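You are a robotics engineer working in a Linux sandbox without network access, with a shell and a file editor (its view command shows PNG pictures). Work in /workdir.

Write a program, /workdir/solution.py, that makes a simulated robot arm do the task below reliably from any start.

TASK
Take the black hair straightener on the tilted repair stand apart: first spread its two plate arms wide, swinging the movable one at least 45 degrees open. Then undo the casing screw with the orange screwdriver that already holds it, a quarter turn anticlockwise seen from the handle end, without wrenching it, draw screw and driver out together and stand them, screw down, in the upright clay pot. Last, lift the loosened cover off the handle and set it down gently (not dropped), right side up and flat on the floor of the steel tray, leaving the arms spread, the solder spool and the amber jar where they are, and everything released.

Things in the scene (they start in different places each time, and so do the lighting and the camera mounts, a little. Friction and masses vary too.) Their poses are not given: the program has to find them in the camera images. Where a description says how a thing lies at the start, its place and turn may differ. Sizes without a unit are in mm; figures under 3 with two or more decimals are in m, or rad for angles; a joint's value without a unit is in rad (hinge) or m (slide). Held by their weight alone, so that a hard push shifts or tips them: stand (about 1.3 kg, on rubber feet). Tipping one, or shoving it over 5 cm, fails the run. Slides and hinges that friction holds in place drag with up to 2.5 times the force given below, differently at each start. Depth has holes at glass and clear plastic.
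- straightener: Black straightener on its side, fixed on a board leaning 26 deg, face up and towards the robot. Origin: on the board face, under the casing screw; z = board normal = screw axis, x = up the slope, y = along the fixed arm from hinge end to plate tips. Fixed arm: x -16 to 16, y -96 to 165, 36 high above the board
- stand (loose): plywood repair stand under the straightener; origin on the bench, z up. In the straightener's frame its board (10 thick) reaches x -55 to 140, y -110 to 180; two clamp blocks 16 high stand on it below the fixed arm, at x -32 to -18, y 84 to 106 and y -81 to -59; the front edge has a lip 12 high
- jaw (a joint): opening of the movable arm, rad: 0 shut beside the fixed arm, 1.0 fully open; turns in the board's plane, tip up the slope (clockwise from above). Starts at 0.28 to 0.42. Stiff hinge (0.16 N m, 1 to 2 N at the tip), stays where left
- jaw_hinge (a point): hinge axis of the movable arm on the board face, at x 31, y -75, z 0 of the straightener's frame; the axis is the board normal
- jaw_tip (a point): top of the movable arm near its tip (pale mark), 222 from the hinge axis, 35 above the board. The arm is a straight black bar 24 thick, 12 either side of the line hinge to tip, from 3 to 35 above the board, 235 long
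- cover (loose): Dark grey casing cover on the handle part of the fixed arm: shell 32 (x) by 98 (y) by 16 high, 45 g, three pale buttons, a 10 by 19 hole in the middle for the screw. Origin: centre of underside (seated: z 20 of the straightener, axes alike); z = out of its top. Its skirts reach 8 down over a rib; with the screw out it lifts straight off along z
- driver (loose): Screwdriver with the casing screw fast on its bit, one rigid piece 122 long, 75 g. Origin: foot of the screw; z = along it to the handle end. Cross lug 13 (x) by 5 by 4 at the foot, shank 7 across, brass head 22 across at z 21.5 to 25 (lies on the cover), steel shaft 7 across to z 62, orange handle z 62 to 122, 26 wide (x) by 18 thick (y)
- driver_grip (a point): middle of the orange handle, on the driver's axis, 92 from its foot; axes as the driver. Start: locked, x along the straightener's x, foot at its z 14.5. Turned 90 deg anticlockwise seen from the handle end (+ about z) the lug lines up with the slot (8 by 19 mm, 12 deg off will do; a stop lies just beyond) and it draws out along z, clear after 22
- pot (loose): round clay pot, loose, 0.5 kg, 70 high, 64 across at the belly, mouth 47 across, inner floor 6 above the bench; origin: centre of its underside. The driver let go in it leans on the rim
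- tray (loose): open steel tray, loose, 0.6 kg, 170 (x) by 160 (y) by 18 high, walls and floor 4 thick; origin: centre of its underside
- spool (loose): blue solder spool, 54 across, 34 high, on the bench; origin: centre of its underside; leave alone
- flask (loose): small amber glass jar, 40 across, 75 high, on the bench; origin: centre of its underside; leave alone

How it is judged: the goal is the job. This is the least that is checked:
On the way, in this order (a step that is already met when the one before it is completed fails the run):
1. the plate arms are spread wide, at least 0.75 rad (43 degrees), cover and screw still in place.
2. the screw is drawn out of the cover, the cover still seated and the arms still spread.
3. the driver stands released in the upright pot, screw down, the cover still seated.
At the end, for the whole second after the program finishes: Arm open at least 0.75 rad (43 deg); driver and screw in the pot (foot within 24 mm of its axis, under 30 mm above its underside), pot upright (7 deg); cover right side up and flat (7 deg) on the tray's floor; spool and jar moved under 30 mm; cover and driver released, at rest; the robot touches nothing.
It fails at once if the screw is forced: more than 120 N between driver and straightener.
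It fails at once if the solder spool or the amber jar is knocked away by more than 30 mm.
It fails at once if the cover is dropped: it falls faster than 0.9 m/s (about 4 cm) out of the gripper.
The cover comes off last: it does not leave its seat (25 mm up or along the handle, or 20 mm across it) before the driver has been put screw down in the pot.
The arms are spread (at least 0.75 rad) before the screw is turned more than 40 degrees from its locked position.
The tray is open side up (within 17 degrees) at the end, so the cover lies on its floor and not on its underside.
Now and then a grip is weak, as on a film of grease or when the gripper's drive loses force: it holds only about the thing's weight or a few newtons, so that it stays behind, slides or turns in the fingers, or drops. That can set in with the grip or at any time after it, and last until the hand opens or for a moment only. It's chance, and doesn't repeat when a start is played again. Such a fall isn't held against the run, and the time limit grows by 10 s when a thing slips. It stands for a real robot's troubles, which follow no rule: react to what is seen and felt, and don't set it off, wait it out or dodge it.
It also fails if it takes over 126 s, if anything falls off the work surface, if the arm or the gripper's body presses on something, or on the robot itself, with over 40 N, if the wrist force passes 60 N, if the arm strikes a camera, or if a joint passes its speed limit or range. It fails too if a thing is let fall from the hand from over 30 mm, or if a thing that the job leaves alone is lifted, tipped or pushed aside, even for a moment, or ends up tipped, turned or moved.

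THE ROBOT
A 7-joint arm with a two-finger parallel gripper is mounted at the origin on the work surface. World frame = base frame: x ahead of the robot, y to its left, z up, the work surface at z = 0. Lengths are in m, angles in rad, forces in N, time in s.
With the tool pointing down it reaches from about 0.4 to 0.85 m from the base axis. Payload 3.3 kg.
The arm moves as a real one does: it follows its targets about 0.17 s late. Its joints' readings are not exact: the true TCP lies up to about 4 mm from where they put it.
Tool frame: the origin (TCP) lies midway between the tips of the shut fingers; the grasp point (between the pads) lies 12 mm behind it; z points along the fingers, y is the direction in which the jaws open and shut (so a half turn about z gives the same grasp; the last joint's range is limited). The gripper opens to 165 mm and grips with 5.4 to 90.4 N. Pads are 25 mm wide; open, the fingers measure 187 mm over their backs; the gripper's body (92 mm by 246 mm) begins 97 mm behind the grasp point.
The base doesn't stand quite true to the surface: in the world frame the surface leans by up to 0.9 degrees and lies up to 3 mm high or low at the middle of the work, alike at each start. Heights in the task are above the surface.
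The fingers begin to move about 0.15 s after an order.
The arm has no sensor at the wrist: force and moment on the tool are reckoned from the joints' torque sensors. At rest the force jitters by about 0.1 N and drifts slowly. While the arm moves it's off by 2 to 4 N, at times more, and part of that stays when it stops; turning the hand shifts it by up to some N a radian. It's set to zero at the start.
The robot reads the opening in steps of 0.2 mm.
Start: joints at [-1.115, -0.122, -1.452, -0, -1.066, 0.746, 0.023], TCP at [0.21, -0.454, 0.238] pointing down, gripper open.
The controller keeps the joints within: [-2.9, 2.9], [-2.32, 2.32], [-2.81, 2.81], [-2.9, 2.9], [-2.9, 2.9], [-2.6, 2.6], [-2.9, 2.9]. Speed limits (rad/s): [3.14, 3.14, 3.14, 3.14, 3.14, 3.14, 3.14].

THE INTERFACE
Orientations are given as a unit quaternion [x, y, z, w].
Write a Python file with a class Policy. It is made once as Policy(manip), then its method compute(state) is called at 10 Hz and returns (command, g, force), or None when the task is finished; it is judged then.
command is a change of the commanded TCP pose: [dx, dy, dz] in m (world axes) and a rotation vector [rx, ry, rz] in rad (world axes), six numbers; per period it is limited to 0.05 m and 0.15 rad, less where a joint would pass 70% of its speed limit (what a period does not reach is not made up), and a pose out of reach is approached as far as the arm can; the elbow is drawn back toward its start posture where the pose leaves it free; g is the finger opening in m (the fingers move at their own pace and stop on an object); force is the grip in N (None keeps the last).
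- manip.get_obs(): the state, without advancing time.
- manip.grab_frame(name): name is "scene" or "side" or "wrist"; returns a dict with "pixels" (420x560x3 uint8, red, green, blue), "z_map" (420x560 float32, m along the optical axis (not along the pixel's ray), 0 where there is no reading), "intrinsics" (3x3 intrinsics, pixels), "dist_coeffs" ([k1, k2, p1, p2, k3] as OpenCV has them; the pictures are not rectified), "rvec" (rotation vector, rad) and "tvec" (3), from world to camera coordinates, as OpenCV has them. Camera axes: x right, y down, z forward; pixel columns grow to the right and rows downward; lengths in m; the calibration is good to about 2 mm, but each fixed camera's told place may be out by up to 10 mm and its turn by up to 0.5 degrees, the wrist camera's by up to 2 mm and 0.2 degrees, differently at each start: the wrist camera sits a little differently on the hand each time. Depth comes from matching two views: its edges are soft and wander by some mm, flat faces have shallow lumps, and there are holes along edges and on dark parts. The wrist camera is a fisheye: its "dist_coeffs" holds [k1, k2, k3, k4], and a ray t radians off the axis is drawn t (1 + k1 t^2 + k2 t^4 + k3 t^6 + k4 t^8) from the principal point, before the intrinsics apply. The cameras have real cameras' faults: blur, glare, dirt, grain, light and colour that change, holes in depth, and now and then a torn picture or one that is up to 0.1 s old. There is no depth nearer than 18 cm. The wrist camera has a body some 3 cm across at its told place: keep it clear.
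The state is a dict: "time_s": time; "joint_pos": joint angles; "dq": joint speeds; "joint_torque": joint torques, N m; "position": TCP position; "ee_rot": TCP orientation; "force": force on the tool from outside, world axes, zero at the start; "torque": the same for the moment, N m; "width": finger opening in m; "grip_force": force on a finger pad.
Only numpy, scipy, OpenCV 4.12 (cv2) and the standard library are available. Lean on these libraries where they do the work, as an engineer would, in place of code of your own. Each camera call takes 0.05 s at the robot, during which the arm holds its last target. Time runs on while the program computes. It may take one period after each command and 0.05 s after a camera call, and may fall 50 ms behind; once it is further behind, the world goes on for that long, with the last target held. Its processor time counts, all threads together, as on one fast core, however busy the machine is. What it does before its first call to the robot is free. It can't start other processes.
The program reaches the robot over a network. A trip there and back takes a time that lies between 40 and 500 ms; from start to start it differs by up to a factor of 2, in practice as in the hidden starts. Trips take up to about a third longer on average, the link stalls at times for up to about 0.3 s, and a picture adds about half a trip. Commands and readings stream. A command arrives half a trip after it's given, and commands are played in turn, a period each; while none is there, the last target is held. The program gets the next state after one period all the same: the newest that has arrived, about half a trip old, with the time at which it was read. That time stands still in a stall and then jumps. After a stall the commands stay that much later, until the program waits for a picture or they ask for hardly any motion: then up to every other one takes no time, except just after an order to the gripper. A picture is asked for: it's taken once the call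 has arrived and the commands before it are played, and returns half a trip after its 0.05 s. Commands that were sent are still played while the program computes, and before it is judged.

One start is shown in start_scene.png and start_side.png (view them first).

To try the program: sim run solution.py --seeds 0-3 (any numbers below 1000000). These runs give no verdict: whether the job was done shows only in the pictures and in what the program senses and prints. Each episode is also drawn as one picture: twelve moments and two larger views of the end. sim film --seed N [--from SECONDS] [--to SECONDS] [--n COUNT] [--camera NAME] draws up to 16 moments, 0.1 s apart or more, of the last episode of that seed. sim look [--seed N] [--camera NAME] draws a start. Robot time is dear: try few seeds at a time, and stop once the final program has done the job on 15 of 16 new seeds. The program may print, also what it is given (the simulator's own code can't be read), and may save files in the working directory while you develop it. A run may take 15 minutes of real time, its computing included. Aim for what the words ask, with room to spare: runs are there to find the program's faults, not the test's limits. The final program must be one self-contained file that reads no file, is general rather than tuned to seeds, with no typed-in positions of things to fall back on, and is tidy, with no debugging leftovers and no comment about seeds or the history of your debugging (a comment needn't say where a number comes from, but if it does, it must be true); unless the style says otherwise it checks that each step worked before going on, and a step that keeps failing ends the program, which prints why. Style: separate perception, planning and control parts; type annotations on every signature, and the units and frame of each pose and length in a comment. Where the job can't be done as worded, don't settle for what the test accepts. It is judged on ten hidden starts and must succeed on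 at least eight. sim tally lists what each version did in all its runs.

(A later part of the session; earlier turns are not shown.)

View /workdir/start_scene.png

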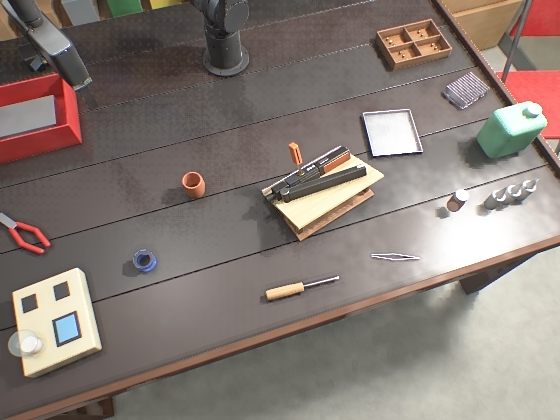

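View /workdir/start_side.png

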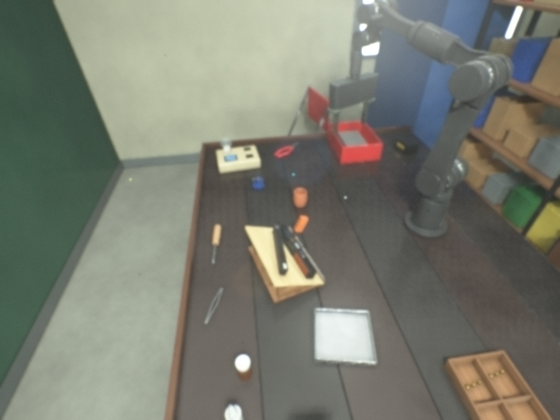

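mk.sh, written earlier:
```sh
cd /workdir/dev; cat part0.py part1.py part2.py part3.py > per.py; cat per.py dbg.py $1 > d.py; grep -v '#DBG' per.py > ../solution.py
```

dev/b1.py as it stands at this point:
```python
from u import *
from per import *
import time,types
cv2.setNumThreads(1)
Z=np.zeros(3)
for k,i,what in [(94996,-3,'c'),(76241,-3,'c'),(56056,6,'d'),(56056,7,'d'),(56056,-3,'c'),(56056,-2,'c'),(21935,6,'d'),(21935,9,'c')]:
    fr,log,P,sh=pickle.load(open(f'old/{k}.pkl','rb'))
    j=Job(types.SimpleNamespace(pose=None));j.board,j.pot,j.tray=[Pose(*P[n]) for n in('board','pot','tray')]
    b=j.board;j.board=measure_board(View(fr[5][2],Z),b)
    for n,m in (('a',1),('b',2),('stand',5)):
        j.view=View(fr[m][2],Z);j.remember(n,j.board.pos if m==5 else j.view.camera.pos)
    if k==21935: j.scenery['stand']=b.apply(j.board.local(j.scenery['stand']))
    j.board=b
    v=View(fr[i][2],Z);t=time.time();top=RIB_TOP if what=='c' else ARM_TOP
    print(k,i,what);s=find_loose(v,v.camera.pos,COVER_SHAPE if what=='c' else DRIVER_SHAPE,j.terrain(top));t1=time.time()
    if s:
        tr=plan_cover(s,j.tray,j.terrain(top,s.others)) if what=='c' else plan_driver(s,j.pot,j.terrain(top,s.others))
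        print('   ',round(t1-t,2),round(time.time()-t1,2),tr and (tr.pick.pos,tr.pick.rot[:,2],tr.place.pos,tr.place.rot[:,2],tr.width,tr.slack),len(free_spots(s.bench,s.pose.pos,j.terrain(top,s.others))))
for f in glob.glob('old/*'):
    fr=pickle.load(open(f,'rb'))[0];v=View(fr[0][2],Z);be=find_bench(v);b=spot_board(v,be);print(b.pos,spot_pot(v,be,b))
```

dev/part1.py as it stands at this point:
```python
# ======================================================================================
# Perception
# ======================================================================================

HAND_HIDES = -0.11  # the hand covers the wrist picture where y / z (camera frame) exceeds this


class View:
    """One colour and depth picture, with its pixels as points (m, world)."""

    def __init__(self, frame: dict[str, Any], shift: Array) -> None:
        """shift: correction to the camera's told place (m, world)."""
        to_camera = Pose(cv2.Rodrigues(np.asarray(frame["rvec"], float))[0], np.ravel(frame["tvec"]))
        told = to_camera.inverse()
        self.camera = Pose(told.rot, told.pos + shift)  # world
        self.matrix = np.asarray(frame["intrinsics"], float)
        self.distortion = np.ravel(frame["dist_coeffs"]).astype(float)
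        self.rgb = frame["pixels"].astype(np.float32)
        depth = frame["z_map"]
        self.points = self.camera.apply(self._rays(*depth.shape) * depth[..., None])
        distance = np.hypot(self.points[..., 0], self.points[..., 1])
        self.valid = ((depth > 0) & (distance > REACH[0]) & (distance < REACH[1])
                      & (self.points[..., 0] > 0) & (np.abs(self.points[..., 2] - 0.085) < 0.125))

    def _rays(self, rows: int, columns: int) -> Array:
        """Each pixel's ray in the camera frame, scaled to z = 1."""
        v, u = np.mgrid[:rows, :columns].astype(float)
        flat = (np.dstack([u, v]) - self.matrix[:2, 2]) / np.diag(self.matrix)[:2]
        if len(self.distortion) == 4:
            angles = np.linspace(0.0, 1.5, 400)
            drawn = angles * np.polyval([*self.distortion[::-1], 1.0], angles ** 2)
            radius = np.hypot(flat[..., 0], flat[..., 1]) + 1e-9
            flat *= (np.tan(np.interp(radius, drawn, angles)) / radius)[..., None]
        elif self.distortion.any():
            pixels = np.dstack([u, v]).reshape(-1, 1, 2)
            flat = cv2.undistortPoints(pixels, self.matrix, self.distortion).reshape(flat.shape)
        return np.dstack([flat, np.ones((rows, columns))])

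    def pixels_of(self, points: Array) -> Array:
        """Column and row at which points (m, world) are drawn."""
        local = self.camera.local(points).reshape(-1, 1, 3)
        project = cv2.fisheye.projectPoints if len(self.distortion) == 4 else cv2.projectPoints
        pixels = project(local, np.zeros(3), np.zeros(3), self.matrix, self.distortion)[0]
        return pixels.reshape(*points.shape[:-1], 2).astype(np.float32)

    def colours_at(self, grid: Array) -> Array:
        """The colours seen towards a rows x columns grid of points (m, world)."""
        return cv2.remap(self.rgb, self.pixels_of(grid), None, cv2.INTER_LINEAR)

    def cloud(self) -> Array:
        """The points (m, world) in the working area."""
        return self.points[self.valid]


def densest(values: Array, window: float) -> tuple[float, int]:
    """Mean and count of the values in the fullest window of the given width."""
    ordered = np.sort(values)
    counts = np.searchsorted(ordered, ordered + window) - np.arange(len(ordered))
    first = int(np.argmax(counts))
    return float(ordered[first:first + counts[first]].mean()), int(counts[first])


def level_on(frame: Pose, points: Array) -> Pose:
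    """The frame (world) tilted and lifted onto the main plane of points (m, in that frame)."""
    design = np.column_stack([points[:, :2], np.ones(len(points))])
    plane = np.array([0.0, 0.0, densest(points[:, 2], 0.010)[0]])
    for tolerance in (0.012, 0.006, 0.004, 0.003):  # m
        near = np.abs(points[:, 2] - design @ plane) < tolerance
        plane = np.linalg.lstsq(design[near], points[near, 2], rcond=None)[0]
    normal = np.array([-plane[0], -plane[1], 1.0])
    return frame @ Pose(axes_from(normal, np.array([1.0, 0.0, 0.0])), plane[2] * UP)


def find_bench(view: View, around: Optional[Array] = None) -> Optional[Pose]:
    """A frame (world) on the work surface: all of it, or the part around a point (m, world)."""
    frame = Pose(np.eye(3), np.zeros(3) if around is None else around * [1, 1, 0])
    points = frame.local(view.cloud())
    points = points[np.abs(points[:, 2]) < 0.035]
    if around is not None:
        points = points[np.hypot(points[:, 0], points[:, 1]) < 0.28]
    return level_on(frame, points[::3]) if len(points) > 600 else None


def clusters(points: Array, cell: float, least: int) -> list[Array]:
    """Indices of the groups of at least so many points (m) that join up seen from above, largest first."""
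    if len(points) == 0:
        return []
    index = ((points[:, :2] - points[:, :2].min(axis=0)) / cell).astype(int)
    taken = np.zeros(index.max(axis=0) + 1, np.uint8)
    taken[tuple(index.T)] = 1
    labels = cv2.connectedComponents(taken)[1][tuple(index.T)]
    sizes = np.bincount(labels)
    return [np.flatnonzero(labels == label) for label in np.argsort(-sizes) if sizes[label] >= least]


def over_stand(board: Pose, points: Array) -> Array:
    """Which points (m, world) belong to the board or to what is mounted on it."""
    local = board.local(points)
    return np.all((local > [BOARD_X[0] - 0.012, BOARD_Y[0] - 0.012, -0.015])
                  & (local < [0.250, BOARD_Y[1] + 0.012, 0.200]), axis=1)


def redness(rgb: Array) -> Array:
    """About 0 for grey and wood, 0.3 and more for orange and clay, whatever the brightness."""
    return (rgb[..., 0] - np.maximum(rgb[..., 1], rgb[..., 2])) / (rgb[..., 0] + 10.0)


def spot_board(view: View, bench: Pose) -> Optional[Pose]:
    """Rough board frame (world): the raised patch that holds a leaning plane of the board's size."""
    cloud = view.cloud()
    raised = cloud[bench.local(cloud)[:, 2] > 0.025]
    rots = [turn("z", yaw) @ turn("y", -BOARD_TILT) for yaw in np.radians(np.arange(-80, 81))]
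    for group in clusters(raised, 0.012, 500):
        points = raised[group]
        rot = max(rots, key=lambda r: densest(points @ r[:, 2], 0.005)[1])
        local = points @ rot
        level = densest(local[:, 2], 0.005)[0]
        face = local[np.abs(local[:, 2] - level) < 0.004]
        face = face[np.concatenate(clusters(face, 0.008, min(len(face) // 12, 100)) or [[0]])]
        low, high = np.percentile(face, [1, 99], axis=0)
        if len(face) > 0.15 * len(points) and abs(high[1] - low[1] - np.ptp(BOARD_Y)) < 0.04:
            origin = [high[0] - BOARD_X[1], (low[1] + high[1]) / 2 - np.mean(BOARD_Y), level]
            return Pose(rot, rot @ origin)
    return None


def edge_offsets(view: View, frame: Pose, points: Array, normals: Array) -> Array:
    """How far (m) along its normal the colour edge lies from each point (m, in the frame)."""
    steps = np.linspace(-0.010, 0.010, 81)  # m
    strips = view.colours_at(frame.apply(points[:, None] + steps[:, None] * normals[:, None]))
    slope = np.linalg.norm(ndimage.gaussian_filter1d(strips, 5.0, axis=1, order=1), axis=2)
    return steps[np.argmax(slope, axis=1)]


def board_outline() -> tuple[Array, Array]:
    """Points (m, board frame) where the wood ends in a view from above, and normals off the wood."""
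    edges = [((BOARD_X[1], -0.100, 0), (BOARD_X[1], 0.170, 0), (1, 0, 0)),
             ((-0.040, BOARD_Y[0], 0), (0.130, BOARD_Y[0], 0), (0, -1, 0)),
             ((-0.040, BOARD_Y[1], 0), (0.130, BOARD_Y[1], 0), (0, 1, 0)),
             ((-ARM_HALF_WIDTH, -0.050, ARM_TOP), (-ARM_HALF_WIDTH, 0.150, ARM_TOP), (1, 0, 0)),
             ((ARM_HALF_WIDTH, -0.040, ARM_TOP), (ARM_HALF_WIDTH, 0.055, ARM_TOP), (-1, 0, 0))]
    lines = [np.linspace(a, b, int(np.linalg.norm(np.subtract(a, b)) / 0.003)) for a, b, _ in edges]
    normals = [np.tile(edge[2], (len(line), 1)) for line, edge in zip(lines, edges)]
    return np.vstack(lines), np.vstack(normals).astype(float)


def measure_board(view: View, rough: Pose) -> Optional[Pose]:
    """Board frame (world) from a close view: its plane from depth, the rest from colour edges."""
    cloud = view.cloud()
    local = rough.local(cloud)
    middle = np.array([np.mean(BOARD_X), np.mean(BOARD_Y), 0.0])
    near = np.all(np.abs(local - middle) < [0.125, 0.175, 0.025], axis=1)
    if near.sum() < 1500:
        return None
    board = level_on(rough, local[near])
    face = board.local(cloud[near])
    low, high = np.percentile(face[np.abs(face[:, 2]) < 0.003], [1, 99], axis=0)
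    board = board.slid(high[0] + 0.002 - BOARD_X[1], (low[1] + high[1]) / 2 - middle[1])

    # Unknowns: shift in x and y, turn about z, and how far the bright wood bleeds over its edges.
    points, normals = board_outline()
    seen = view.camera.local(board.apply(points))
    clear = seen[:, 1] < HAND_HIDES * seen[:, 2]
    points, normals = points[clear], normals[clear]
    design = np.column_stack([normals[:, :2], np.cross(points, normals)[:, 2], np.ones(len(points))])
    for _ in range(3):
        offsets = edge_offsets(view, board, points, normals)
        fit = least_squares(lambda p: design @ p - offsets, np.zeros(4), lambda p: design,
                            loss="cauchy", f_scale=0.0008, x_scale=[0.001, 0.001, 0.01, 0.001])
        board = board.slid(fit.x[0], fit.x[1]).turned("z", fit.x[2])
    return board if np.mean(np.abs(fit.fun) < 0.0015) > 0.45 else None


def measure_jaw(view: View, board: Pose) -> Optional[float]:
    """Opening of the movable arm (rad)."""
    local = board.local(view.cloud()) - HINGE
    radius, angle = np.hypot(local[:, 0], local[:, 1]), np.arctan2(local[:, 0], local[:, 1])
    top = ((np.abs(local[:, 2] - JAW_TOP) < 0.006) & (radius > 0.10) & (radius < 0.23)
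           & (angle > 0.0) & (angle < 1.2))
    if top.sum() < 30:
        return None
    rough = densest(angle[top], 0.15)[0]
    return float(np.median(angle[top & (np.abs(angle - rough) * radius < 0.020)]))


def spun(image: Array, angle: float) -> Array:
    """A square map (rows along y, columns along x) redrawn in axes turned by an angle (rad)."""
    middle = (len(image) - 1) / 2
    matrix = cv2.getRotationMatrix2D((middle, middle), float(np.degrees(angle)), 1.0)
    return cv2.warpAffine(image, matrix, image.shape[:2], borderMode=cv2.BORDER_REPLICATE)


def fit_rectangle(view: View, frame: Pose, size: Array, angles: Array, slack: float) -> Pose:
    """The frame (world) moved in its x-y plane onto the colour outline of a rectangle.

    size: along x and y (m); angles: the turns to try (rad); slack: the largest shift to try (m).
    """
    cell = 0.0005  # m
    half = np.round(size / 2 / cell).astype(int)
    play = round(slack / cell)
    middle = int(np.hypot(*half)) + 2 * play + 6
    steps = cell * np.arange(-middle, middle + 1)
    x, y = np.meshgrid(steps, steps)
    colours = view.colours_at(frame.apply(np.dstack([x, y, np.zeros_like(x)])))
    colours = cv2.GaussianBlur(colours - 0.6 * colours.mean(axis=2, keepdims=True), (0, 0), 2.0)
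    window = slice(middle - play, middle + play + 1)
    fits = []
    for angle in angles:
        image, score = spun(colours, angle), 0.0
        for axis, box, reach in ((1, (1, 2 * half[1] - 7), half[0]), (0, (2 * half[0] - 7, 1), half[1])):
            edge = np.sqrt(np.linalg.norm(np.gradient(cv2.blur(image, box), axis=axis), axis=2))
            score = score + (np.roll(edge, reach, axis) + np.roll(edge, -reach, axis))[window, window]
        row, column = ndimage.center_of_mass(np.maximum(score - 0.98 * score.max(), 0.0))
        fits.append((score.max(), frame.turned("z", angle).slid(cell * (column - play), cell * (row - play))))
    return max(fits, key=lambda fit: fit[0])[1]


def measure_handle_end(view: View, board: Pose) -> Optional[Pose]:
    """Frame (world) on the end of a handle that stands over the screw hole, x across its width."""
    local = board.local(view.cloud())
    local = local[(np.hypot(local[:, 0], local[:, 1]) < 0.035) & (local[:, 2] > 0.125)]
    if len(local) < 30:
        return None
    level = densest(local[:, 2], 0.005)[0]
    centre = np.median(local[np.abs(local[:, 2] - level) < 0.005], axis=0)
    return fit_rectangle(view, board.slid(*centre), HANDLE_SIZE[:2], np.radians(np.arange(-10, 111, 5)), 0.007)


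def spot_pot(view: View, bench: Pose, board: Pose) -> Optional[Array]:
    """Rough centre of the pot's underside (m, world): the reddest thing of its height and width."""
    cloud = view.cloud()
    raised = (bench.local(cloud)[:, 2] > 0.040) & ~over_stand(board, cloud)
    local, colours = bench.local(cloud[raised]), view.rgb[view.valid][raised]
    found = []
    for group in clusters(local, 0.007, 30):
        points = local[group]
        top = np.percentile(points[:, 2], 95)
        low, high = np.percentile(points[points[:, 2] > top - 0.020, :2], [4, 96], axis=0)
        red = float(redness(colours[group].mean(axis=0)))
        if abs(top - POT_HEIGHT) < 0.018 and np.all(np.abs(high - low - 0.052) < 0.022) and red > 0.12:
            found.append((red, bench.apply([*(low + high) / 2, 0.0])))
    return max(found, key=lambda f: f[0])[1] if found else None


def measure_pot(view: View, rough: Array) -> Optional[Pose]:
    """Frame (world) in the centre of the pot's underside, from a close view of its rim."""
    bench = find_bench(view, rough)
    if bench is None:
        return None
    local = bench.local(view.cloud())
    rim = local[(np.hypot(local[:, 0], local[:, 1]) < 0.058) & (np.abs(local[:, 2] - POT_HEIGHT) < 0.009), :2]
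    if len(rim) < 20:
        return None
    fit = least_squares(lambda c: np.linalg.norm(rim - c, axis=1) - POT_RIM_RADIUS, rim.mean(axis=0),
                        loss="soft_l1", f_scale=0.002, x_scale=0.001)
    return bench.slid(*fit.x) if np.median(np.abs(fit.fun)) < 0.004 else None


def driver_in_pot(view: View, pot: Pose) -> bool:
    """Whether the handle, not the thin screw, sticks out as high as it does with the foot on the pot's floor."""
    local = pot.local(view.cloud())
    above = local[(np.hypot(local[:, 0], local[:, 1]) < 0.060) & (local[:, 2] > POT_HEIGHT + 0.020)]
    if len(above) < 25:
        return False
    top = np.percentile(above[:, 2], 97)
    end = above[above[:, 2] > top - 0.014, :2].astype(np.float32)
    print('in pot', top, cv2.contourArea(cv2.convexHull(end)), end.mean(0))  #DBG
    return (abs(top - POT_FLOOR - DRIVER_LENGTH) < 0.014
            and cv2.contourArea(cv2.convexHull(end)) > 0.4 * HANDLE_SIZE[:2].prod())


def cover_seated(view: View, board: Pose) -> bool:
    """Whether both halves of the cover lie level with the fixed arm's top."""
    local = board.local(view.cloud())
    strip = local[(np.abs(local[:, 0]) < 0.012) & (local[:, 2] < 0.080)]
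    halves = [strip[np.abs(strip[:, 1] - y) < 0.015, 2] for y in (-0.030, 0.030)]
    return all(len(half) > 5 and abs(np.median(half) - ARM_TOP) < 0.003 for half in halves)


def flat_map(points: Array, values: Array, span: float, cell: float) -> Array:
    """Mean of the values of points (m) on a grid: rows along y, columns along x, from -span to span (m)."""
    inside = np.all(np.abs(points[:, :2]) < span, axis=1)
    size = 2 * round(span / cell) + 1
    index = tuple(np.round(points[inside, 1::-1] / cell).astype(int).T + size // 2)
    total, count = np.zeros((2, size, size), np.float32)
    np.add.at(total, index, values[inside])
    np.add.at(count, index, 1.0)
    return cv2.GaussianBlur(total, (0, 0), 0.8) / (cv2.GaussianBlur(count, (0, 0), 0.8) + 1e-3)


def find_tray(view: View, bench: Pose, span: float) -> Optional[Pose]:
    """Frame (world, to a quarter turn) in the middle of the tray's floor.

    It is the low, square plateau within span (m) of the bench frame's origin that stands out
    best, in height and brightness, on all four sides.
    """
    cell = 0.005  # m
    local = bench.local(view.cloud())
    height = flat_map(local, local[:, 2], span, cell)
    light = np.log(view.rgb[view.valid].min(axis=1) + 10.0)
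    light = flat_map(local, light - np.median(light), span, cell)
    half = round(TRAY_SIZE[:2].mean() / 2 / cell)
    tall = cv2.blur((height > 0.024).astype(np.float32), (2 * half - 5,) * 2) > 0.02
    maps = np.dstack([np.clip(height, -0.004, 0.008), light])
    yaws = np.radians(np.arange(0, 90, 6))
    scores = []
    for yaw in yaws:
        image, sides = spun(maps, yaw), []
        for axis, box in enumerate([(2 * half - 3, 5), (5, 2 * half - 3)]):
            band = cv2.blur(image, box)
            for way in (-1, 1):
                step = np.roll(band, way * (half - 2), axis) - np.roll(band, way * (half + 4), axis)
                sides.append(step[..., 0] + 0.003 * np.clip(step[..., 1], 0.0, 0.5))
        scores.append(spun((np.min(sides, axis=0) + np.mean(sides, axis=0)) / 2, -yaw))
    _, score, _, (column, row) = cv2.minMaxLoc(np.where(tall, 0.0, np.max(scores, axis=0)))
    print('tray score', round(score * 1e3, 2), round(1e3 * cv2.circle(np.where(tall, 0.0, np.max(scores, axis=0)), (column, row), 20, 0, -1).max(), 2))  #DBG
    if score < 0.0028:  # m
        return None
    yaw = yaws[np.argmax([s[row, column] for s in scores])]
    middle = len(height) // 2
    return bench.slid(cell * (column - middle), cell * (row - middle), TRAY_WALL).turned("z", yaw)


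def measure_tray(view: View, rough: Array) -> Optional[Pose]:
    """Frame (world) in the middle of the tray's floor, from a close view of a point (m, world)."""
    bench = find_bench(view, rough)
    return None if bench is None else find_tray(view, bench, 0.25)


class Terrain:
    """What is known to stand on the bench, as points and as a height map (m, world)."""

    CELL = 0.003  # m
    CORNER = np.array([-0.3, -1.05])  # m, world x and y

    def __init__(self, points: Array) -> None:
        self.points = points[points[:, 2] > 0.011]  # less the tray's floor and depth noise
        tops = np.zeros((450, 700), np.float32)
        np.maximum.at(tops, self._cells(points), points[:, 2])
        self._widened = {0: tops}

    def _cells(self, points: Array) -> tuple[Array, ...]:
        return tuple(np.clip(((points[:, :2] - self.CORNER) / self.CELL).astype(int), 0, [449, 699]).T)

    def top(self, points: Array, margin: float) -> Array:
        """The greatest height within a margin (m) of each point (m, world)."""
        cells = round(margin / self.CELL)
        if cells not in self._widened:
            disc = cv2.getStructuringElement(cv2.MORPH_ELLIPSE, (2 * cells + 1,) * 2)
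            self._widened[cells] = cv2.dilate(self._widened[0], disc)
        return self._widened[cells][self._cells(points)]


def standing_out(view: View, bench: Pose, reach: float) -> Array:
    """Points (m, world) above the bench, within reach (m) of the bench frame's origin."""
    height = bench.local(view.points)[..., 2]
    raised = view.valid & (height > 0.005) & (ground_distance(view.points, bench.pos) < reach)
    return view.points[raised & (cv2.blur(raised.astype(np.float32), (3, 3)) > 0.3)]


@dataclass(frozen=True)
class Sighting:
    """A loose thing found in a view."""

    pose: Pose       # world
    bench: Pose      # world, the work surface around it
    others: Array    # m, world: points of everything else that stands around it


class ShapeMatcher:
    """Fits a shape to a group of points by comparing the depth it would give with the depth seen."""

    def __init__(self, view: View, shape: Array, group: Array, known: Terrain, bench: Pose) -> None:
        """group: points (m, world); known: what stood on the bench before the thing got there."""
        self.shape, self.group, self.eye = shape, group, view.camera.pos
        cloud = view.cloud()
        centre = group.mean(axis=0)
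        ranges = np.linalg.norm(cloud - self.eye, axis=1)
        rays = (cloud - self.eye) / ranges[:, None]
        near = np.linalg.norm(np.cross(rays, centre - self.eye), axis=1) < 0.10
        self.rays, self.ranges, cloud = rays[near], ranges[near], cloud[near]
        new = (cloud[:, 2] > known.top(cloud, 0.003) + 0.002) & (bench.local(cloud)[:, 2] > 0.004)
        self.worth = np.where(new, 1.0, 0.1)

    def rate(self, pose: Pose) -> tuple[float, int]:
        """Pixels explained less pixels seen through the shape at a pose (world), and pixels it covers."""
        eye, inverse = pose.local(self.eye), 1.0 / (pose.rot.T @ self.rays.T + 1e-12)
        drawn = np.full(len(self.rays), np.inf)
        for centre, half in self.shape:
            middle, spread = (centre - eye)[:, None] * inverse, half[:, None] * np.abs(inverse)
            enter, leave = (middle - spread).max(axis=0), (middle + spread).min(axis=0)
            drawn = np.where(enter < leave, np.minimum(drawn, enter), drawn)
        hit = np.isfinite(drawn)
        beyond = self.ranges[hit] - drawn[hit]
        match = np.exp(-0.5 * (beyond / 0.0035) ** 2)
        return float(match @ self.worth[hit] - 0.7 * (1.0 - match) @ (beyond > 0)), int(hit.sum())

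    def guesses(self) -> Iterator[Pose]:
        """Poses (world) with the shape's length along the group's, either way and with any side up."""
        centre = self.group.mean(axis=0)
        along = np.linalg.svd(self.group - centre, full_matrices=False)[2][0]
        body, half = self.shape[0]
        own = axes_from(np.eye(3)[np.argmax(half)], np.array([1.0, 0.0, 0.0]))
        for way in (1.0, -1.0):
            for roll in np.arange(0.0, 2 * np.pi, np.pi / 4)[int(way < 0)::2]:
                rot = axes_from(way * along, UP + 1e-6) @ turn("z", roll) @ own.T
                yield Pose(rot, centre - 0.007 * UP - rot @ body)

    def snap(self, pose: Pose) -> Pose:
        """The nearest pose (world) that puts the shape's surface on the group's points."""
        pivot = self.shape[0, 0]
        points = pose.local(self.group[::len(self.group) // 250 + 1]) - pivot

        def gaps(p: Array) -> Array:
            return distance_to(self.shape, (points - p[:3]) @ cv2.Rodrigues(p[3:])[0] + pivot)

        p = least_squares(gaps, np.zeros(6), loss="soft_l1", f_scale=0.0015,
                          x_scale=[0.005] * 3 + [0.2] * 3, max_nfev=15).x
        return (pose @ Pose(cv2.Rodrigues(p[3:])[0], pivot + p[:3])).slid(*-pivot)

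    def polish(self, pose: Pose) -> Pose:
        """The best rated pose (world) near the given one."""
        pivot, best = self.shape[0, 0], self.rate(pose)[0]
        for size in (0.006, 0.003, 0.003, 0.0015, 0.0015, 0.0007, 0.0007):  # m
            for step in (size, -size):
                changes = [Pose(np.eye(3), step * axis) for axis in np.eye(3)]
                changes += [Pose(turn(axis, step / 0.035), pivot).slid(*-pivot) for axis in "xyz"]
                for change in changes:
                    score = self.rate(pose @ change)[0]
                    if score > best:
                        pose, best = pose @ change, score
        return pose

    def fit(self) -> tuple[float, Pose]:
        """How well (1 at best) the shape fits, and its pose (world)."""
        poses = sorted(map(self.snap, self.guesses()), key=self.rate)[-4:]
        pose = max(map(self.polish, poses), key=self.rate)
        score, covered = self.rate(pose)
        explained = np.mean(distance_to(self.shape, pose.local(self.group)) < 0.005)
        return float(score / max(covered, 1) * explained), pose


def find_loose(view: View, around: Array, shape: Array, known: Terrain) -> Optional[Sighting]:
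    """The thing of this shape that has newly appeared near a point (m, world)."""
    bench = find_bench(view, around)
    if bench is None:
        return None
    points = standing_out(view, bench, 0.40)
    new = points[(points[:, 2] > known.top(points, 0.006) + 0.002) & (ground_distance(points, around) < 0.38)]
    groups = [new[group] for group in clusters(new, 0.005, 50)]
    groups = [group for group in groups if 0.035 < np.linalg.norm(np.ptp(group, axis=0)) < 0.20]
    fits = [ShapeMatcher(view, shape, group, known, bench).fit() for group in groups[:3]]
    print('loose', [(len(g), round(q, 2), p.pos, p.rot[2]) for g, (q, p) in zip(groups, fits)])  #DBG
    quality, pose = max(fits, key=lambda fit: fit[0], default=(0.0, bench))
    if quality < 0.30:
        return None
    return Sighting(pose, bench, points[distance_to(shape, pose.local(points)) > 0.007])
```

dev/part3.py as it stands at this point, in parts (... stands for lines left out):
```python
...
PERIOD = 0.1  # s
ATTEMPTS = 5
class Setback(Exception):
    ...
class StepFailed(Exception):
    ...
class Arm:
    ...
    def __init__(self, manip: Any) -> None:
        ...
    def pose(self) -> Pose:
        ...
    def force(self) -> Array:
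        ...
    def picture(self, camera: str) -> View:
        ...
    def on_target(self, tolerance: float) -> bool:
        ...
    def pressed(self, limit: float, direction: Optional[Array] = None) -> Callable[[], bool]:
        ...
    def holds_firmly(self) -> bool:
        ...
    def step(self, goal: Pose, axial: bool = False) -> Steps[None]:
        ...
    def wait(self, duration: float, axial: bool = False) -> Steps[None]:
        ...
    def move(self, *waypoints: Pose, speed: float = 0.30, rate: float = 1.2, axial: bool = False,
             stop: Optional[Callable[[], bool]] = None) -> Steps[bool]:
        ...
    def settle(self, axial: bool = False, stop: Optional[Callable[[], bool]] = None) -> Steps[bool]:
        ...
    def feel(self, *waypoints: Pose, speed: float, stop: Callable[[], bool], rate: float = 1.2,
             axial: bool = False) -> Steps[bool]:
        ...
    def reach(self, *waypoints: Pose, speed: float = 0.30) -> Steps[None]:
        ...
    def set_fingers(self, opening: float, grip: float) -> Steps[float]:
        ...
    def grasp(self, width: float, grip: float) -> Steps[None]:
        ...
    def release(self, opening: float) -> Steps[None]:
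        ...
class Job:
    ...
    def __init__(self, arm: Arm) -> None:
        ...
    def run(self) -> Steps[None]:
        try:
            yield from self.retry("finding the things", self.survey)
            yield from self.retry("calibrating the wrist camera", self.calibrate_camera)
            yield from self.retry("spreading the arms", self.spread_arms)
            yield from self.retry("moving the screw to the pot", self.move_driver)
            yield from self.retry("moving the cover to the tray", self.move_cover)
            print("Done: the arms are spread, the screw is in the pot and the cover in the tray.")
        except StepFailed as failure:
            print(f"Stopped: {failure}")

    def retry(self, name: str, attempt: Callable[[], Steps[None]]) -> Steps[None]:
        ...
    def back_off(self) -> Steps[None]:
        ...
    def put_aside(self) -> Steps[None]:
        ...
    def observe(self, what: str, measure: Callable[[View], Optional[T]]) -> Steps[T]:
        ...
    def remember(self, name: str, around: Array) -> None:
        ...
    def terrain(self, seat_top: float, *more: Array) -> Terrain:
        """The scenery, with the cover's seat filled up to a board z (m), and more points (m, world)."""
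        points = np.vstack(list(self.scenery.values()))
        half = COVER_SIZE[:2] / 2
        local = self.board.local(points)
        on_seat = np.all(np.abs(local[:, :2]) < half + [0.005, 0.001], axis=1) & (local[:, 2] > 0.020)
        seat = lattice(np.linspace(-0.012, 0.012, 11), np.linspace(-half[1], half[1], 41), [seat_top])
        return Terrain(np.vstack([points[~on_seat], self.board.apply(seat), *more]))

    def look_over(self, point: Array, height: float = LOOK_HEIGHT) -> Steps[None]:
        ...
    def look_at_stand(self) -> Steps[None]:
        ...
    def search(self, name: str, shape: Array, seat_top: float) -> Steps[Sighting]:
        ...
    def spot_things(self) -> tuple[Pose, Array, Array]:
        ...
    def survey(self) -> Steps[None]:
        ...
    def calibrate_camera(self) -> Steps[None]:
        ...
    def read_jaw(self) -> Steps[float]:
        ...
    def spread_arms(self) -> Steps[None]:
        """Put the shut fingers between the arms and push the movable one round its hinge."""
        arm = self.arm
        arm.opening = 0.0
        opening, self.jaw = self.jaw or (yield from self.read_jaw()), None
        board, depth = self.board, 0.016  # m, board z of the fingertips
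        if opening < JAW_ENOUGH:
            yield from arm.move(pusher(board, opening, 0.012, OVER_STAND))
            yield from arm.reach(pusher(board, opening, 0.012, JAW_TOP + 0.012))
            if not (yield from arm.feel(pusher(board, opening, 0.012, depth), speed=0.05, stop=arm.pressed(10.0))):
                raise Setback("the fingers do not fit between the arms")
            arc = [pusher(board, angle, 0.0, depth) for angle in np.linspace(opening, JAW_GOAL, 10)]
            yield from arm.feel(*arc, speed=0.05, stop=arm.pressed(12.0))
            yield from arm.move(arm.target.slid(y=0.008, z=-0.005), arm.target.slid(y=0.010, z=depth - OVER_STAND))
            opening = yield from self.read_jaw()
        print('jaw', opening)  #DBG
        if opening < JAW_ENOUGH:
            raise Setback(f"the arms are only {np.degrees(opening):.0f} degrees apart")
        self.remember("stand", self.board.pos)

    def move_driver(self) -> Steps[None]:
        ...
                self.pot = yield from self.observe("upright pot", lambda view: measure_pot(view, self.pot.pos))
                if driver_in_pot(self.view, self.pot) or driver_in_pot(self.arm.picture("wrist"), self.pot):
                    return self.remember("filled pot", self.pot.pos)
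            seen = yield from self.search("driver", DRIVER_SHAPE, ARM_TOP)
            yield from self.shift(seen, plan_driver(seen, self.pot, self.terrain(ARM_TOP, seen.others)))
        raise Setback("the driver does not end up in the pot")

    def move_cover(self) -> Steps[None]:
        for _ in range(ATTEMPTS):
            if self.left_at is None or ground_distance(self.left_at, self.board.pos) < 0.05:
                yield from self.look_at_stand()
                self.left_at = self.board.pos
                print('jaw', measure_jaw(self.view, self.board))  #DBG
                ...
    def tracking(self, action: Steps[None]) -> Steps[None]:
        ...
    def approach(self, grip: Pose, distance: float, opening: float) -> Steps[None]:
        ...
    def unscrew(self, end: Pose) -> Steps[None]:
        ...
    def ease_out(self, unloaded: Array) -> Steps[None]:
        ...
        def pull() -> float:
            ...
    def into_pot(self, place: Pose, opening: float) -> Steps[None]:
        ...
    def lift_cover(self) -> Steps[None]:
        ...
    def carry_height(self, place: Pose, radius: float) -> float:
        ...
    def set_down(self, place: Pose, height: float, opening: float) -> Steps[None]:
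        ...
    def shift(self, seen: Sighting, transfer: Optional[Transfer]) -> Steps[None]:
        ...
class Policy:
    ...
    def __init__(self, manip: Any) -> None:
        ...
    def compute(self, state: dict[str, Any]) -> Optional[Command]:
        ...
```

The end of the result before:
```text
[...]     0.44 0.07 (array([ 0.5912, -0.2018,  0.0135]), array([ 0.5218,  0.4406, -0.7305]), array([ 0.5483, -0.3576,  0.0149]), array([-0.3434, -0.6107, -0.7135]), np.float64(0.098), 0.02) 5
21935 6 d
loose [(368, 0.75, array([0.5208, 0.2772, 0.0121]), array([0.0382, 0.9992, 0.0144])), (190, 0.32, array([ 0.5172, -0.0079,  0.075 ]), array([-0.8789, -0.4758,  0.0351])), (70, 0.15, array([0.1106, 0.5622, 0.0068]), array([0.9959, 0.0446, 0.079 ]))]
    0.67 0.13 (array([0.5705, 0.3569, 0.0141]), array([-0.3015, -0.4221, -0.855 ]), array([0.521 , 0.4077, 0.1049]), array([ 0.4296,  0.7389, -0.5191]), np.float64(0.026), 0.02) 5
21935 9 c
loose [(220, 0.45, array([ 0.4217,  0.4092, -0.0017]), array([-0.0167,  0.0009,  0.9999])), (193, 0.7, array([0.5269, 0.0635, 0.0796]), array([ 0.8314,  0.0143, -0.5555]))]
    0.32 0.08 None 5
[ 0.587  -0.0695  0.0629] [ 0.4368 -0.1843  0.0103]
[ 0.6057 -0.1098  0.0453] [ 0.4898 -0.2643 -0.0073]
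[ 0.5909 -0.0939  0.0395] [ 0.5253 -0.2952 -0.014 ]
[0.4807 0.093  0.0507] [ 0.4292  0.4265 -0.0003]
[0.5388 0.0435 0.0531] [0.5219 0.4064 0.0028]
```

```bash
cd /workdir/dev; python3 - <<'E'
s=open('b1.py').read()
s=s.replace("Z=np.zeros(3)\n","Z=np.zeros(3);IM=[]\n").replace("    if s:\n","""    be=find_bench(v,v.camera.pos);p=standing_out(v,be,.4);n=p[:,2]>j.terrain(top).top(p,.006)+.002;im=fr[i][2]['pixels'][...,::-1].copy();px=np.round(v.pixels_of(p[n])).astype(int);im[px[:,1],px[:,0]]=(0,255,0);IM.append(cv2.resize(im[70:210,170:390],None,fx=3,fy=3,interpolation=0))
    if s:
""")
s=s[:s.index("for f in glob")]+"IM.append(IM[0]*0);cv2.imwrite('m.png',np.vstack([np.hstack(IM[i:i+3]) for i in (0,3,6)]))\n"
open('b1.py','w').write(s)
E
python3 b1.py >/dev/null
```

View /workdir/dev/m.png

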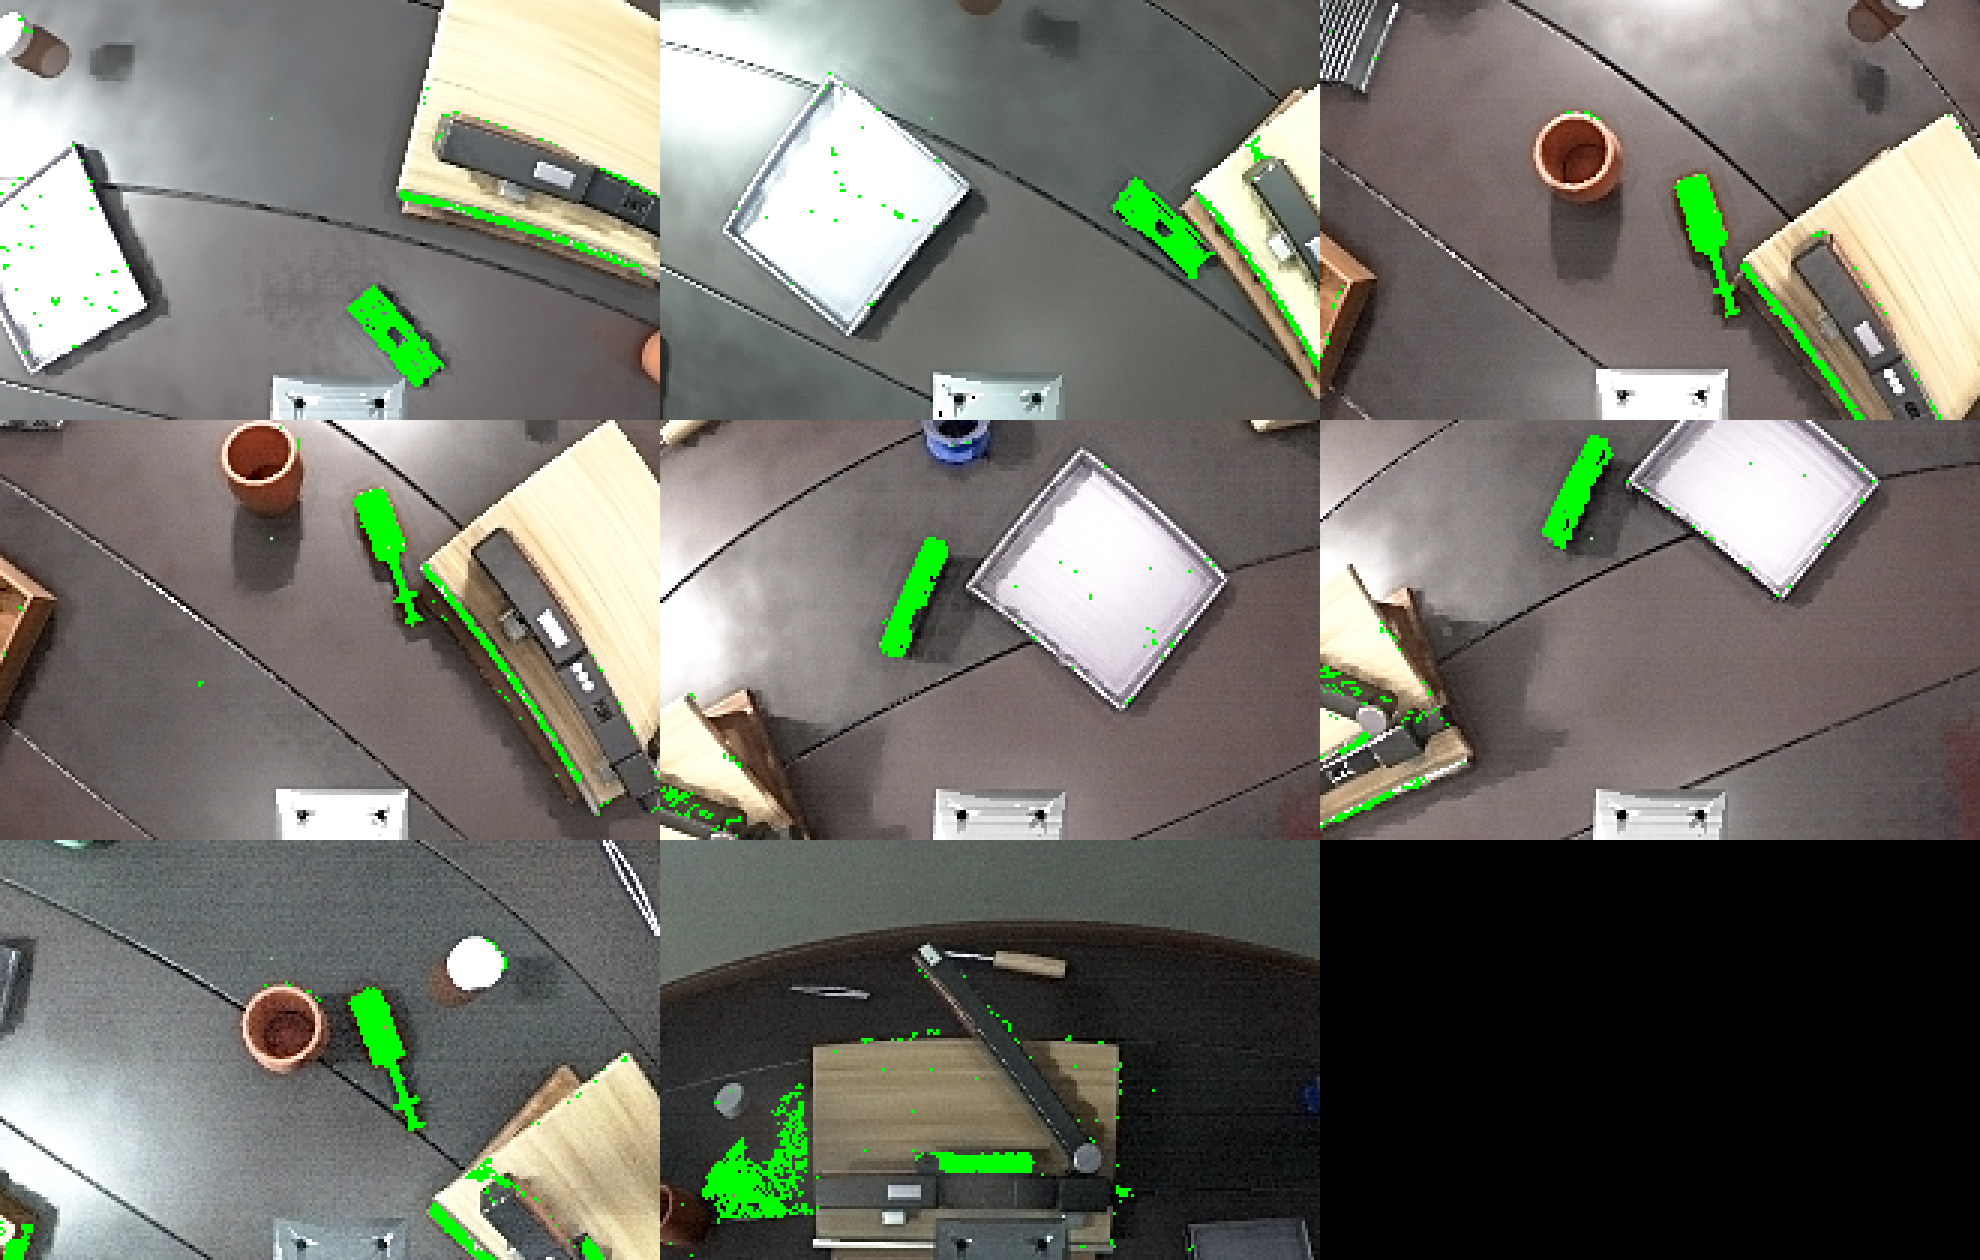

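```bash
cd /workdir/dev; python3 - <<'E'
def rep(s,a,b,new): 
    i=s.index(a);j=s.index(b) if b else len(s);return s[:i]+new+s[j:]
s=open('part1.py').read()
s=s.replace('''def standing_out''','''def stand_outline(jaw: float, seat_top: float) -> Array:
    """Points (m, board frame) on top of the lip and the arms, for an opening (rad) and a seat's board z (m)."""
    along = np.arange(BOARD_Y[0], BOARD_Y[1], 0.003)
    lip = lattice(BOARD_X[0] + np.array([-0.002, 0.001, 0.004]), along, [0.0, 0.012])
    fixed = lattice(np.linspace(-0.012, 0.012, 9), along[(along > -0.096) & (along < 0.165)], [ARM_TOP])
    fixed[np.abs(fixed[:, 1]) < COVER_SIZE[1] / 2, 2] = seat_top
    movable = lattice(np.linspace(-JAW_HALF_WIDTH, JAW_HALF_WIDTH, 9), np.arange(0.0, 0.235, 0.003), [JAW_TOP])
    return np.vstack([lip, fixed, Pose(turn("z", -jaw), HINGE).apply(movable)])


def standing_out''')
s=s.replace('''    new = points[(points[:, 2] > known.top(points, 0.006) + 0.002) & (ground_distance(points, around) < 0.38)]
    groups = [new[group] for group in clusters(new, 0.005, 50)]''','''    before = known.top(points, 0.006)
    new = points[points[:, 2] > before + np.where(before > 0.025, 0.004, 0.001)]
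    groups = [new[group] for group in clusters(new, 0.005, 60)]''')
s=s.replace('''    quality, pose = max(fits, key''','''    fits = [fit for fit in fits if bench.local(fit[1].apply(shape[0, 0]))[2] > 0.0]
    quality, pose = max(fits, key''').replace("quality < 0.30","quality < 0.36")
open('part1.py','w').write(s)
s=open('part3.py').read()
s=s.replace('''        seat = lattice(np.linspace(-0.012, 0.012, 11), np.linspace(-half[1], half[1], 41), [seat_top])
''','').replace("self.board.apply(seat), *more","self.board.apply(stand_outline(self.jaw, seat_top)), *more")
s=s.replace('''degrees apart")
''','''degrees apart")
        self.jaw = opening
''')
open('part3.py','w').write(s)
E
sed -i 's/    j.board=b$/    j.board=b;j.jaw=.905/' b1.py
cat > inj1.py <<'E'
def inject(s,st,c,k):
    a=s.arm;D=s.__dict__.setdefault('D',{})
    if a.held_width:
        n='c' if any('move_cover' in x for x in k) else 'd'
        rs=np.random.RandomState(int(abs(s.M.fr[0][2]['tvec'][0])*1e7)+(n=='c'))
        L=s.job.board.local(a.target.pos);u=rs.uniform(-.08,.2)
        if n in WHICH and n not in D and (abs(L[1])>u if u>0 else L[2]>(.05 if n=='c' else .135)-u/3): D[n]=len(s.log);print('INJECT',n,st['time_s'],u)
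        if n in D and len(s.log)<D[n]+4: return c[0],a.held_width+.003,c[2]
    return c
E
(cat inj1.py; echo "WHICH='c'") > injc.py; (cat inj1.py; echo "WHICH='d'") > injd.py
sh mk.sh injc.py; python3 b1.py | cut -c1-200; cd ..;  sim run dev/d.py --seeds 6-6
```

```text
94996 -3 c
loose [(386, 0.65, array([0.4335, 0.0368, 0.0075]), array([-0.0795, -0.0157, -0.9967]))]
    0.22 0.46 (array([0.4332, 0.037 , 0.0035]), array([-0.0563,  0.0583, -0.9967]), array([0.4699, 0.1199, 0.0057]), array([ 0.012 ,  0.01  , -0.9999]), np.float64(0.032), 0.02) 5
76241 -3 c
loose [(390, 0.75, array([0.5486, 0.1196, 0.0083]), array([ 0.0059, -0.0022, -1.    ]))]
    0.19 0.24 (array([0.5486, 0.1196, 0.0043]), array([ 0.0061,  0.0014, -1.    ]), array([0.5722, 0.2252, 0.0061]), array([ 0.0098,  0.0111, -0.9999]), np.float64(0.098), 0.02) 5
56056 6 d
loose [(355, 0.71, array([0.4215, 0.2592, 0.0089]), array([-0.0512, -0.9987, -0.0065]))]
    0.24 0.12 (array([0.4692, 0.3401, 0.009 ]), array([-0.3092, -0.4392, -0.8435]), array([0.4358, 0.4353, 0.1005]), array([ 0.0062,  0.8525, -0.5226]), np.float64(0.026), 0.02) 5
56056 7 d
loose [(329, 0.64, array([0.4219, 0.2593, 0.0094]), array([ 0.1006,  0.9949, -0.0054]))]
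    0.22 0.12 (array([0.4697, 0.3402, 0.0095]), array([-0.3447, -0.4172, -0.8409]), array([0.4358, 0.4353, 0.1005]), array([ 0.0062,  0.8525, -0.5226]), np.float64(0.026), 0.02) 5
56056 -3 c
loose [(339, 0.75, array([ 0.5935, -0.1989,  0.0157]), array([-0.9998,  0.0049,  0.0213]))]
    0.22 0.09 (array([ 0.5909, -0.2012,  0.0128]), array([ 0.5209,  0.4553, -0.722 ]), array([ 0.5483, -0.3576,  0.0149]), array([-0.3434, -0.6107, -0.7135]), np.float64(0.098), 0.02) 5
56056 -2 c
loose [(337, 0.73, array([ 0.5938, -0.1995,  0.0164]), array([-0.9994,  0.0049,  0.0336]))]
    0.22 0.09 (array([ 0.5912, -0.2018,  0.0135]), array([ 0.5218,  0.4406, -0.7305]), array([ 0.5483, -0.3576,  0.0149]), array([-0.3434, -0.6107, -0.7135]), np.float64(0.098), 0.02) 5
21935 6 d
loose [(368, 0.75, array([0.5208, 0.2772, 0.0121]), array([0.0382, 0.9992, 0.0144])), (177, 0.3, array([ 0.5147, -0.0083,  0.0729]), array([-0.8454, -0.5316,  0.0523])), (109, 0.17, array([0.0927, 0.5
    0.61 0.14 (array([0.5705, 0.3569, 0.0141]), array([-0.3015, -0.4221, -0.855 ]), array([0.521 , 0.4077, 0.1049]), array([ 0.4296,  0.7389, -0.5191]), np.float64(0.026), 0.02) 5
21935 9 c
loose [(311, 0.34, array([ 0.4217,  0.4105, -0.0017]), array([-0.0221,  0.0006,  0.9998])), (183, 0.79, array([0.5238, 0.0636, 0.0773]), array([ 0.9434, -0.0097, -0.3316]))]
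    0.34 0.1 None 5
seed 6: ran (80.04 s, 0.62 s of it while the program computed)
  peaks (forces smoothed over 0.04 s; joint_speed as a share of its limit): {'wrist_N': 11.66, 'joint_speed': 0.48}
  printed:
    tray score 5.62 2.29
    tray score 5.66 1.53
    [0.5219 0.4072 0.0028] [0.5223 0.4096 0.0048] [ 0.3899 -0.24    0.0028] [ 0.3949 -0.24    0.0057]
    board moved [-0.0041  0.003   0.0034] [ 0.0099 -0.0128 -0.0209]
    shift [-0.0006 -0.    ]
    board moved [-0.0004  0.0001  0.0003] [ 0.0006  0.0023 -0.0027]
    jaw 0.8965916325599268
    end [-0.0029  0.0002  0.1355] [-0.039   0.0021  0.0781]
    KEY 21935
    pull 0.24421430506770536 [ 0.0017  0.0002 -0.0068]
    pot [0.    0.    0.003]
    in pot 0.1296041953732116 0.00033260379371078785 [0.0016 0.0014]
    board moved [ 0.0013  0.0001 -0.0002] [-0.0007 -0.0018  0.0022]
    jaw 0.8939504251966065
    INJECT c 56.475 0.13316318796810866
    Setback at 57.5 s, moving the cover to the tray: it slipped out of the fingers
    loose [(386, 0.63, array([ 0.4348, -0.1135,  0.0181]), array([-0.029 , -0.2014,  0.9791])), (69, 0.3, array([ 0.603 , -0.004 ,  0.1074]), array([ 0.8886, -0.3744,  0.2649]))]
    transfer 60.7 [ 0.4427 -0.114   0.014 ] [-0.0206 -0.2024 -0.9791] [ 0.3988 -0.247   0.0098] [ 0.014   0.0041 -0.9999] 0.098 0.02
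    touch [ 0.0002 -0.0001 -0.0003]
    loose [(427, 0.68, array([ 0.3952, -0.2385,  0.0122]), array([-0.0136, -0.0109,  0.9998])), (60, 0.36, array([0.6319, 0.016 , 0.1207]), array([-0.8905,  0.364 ,  0.2731]))]
    Done: the arms are spread, the screw is in the pot and the cover in the tray.
seed 6 drawn, picture: /workdir/pics/film_17_6.png
1 run
```

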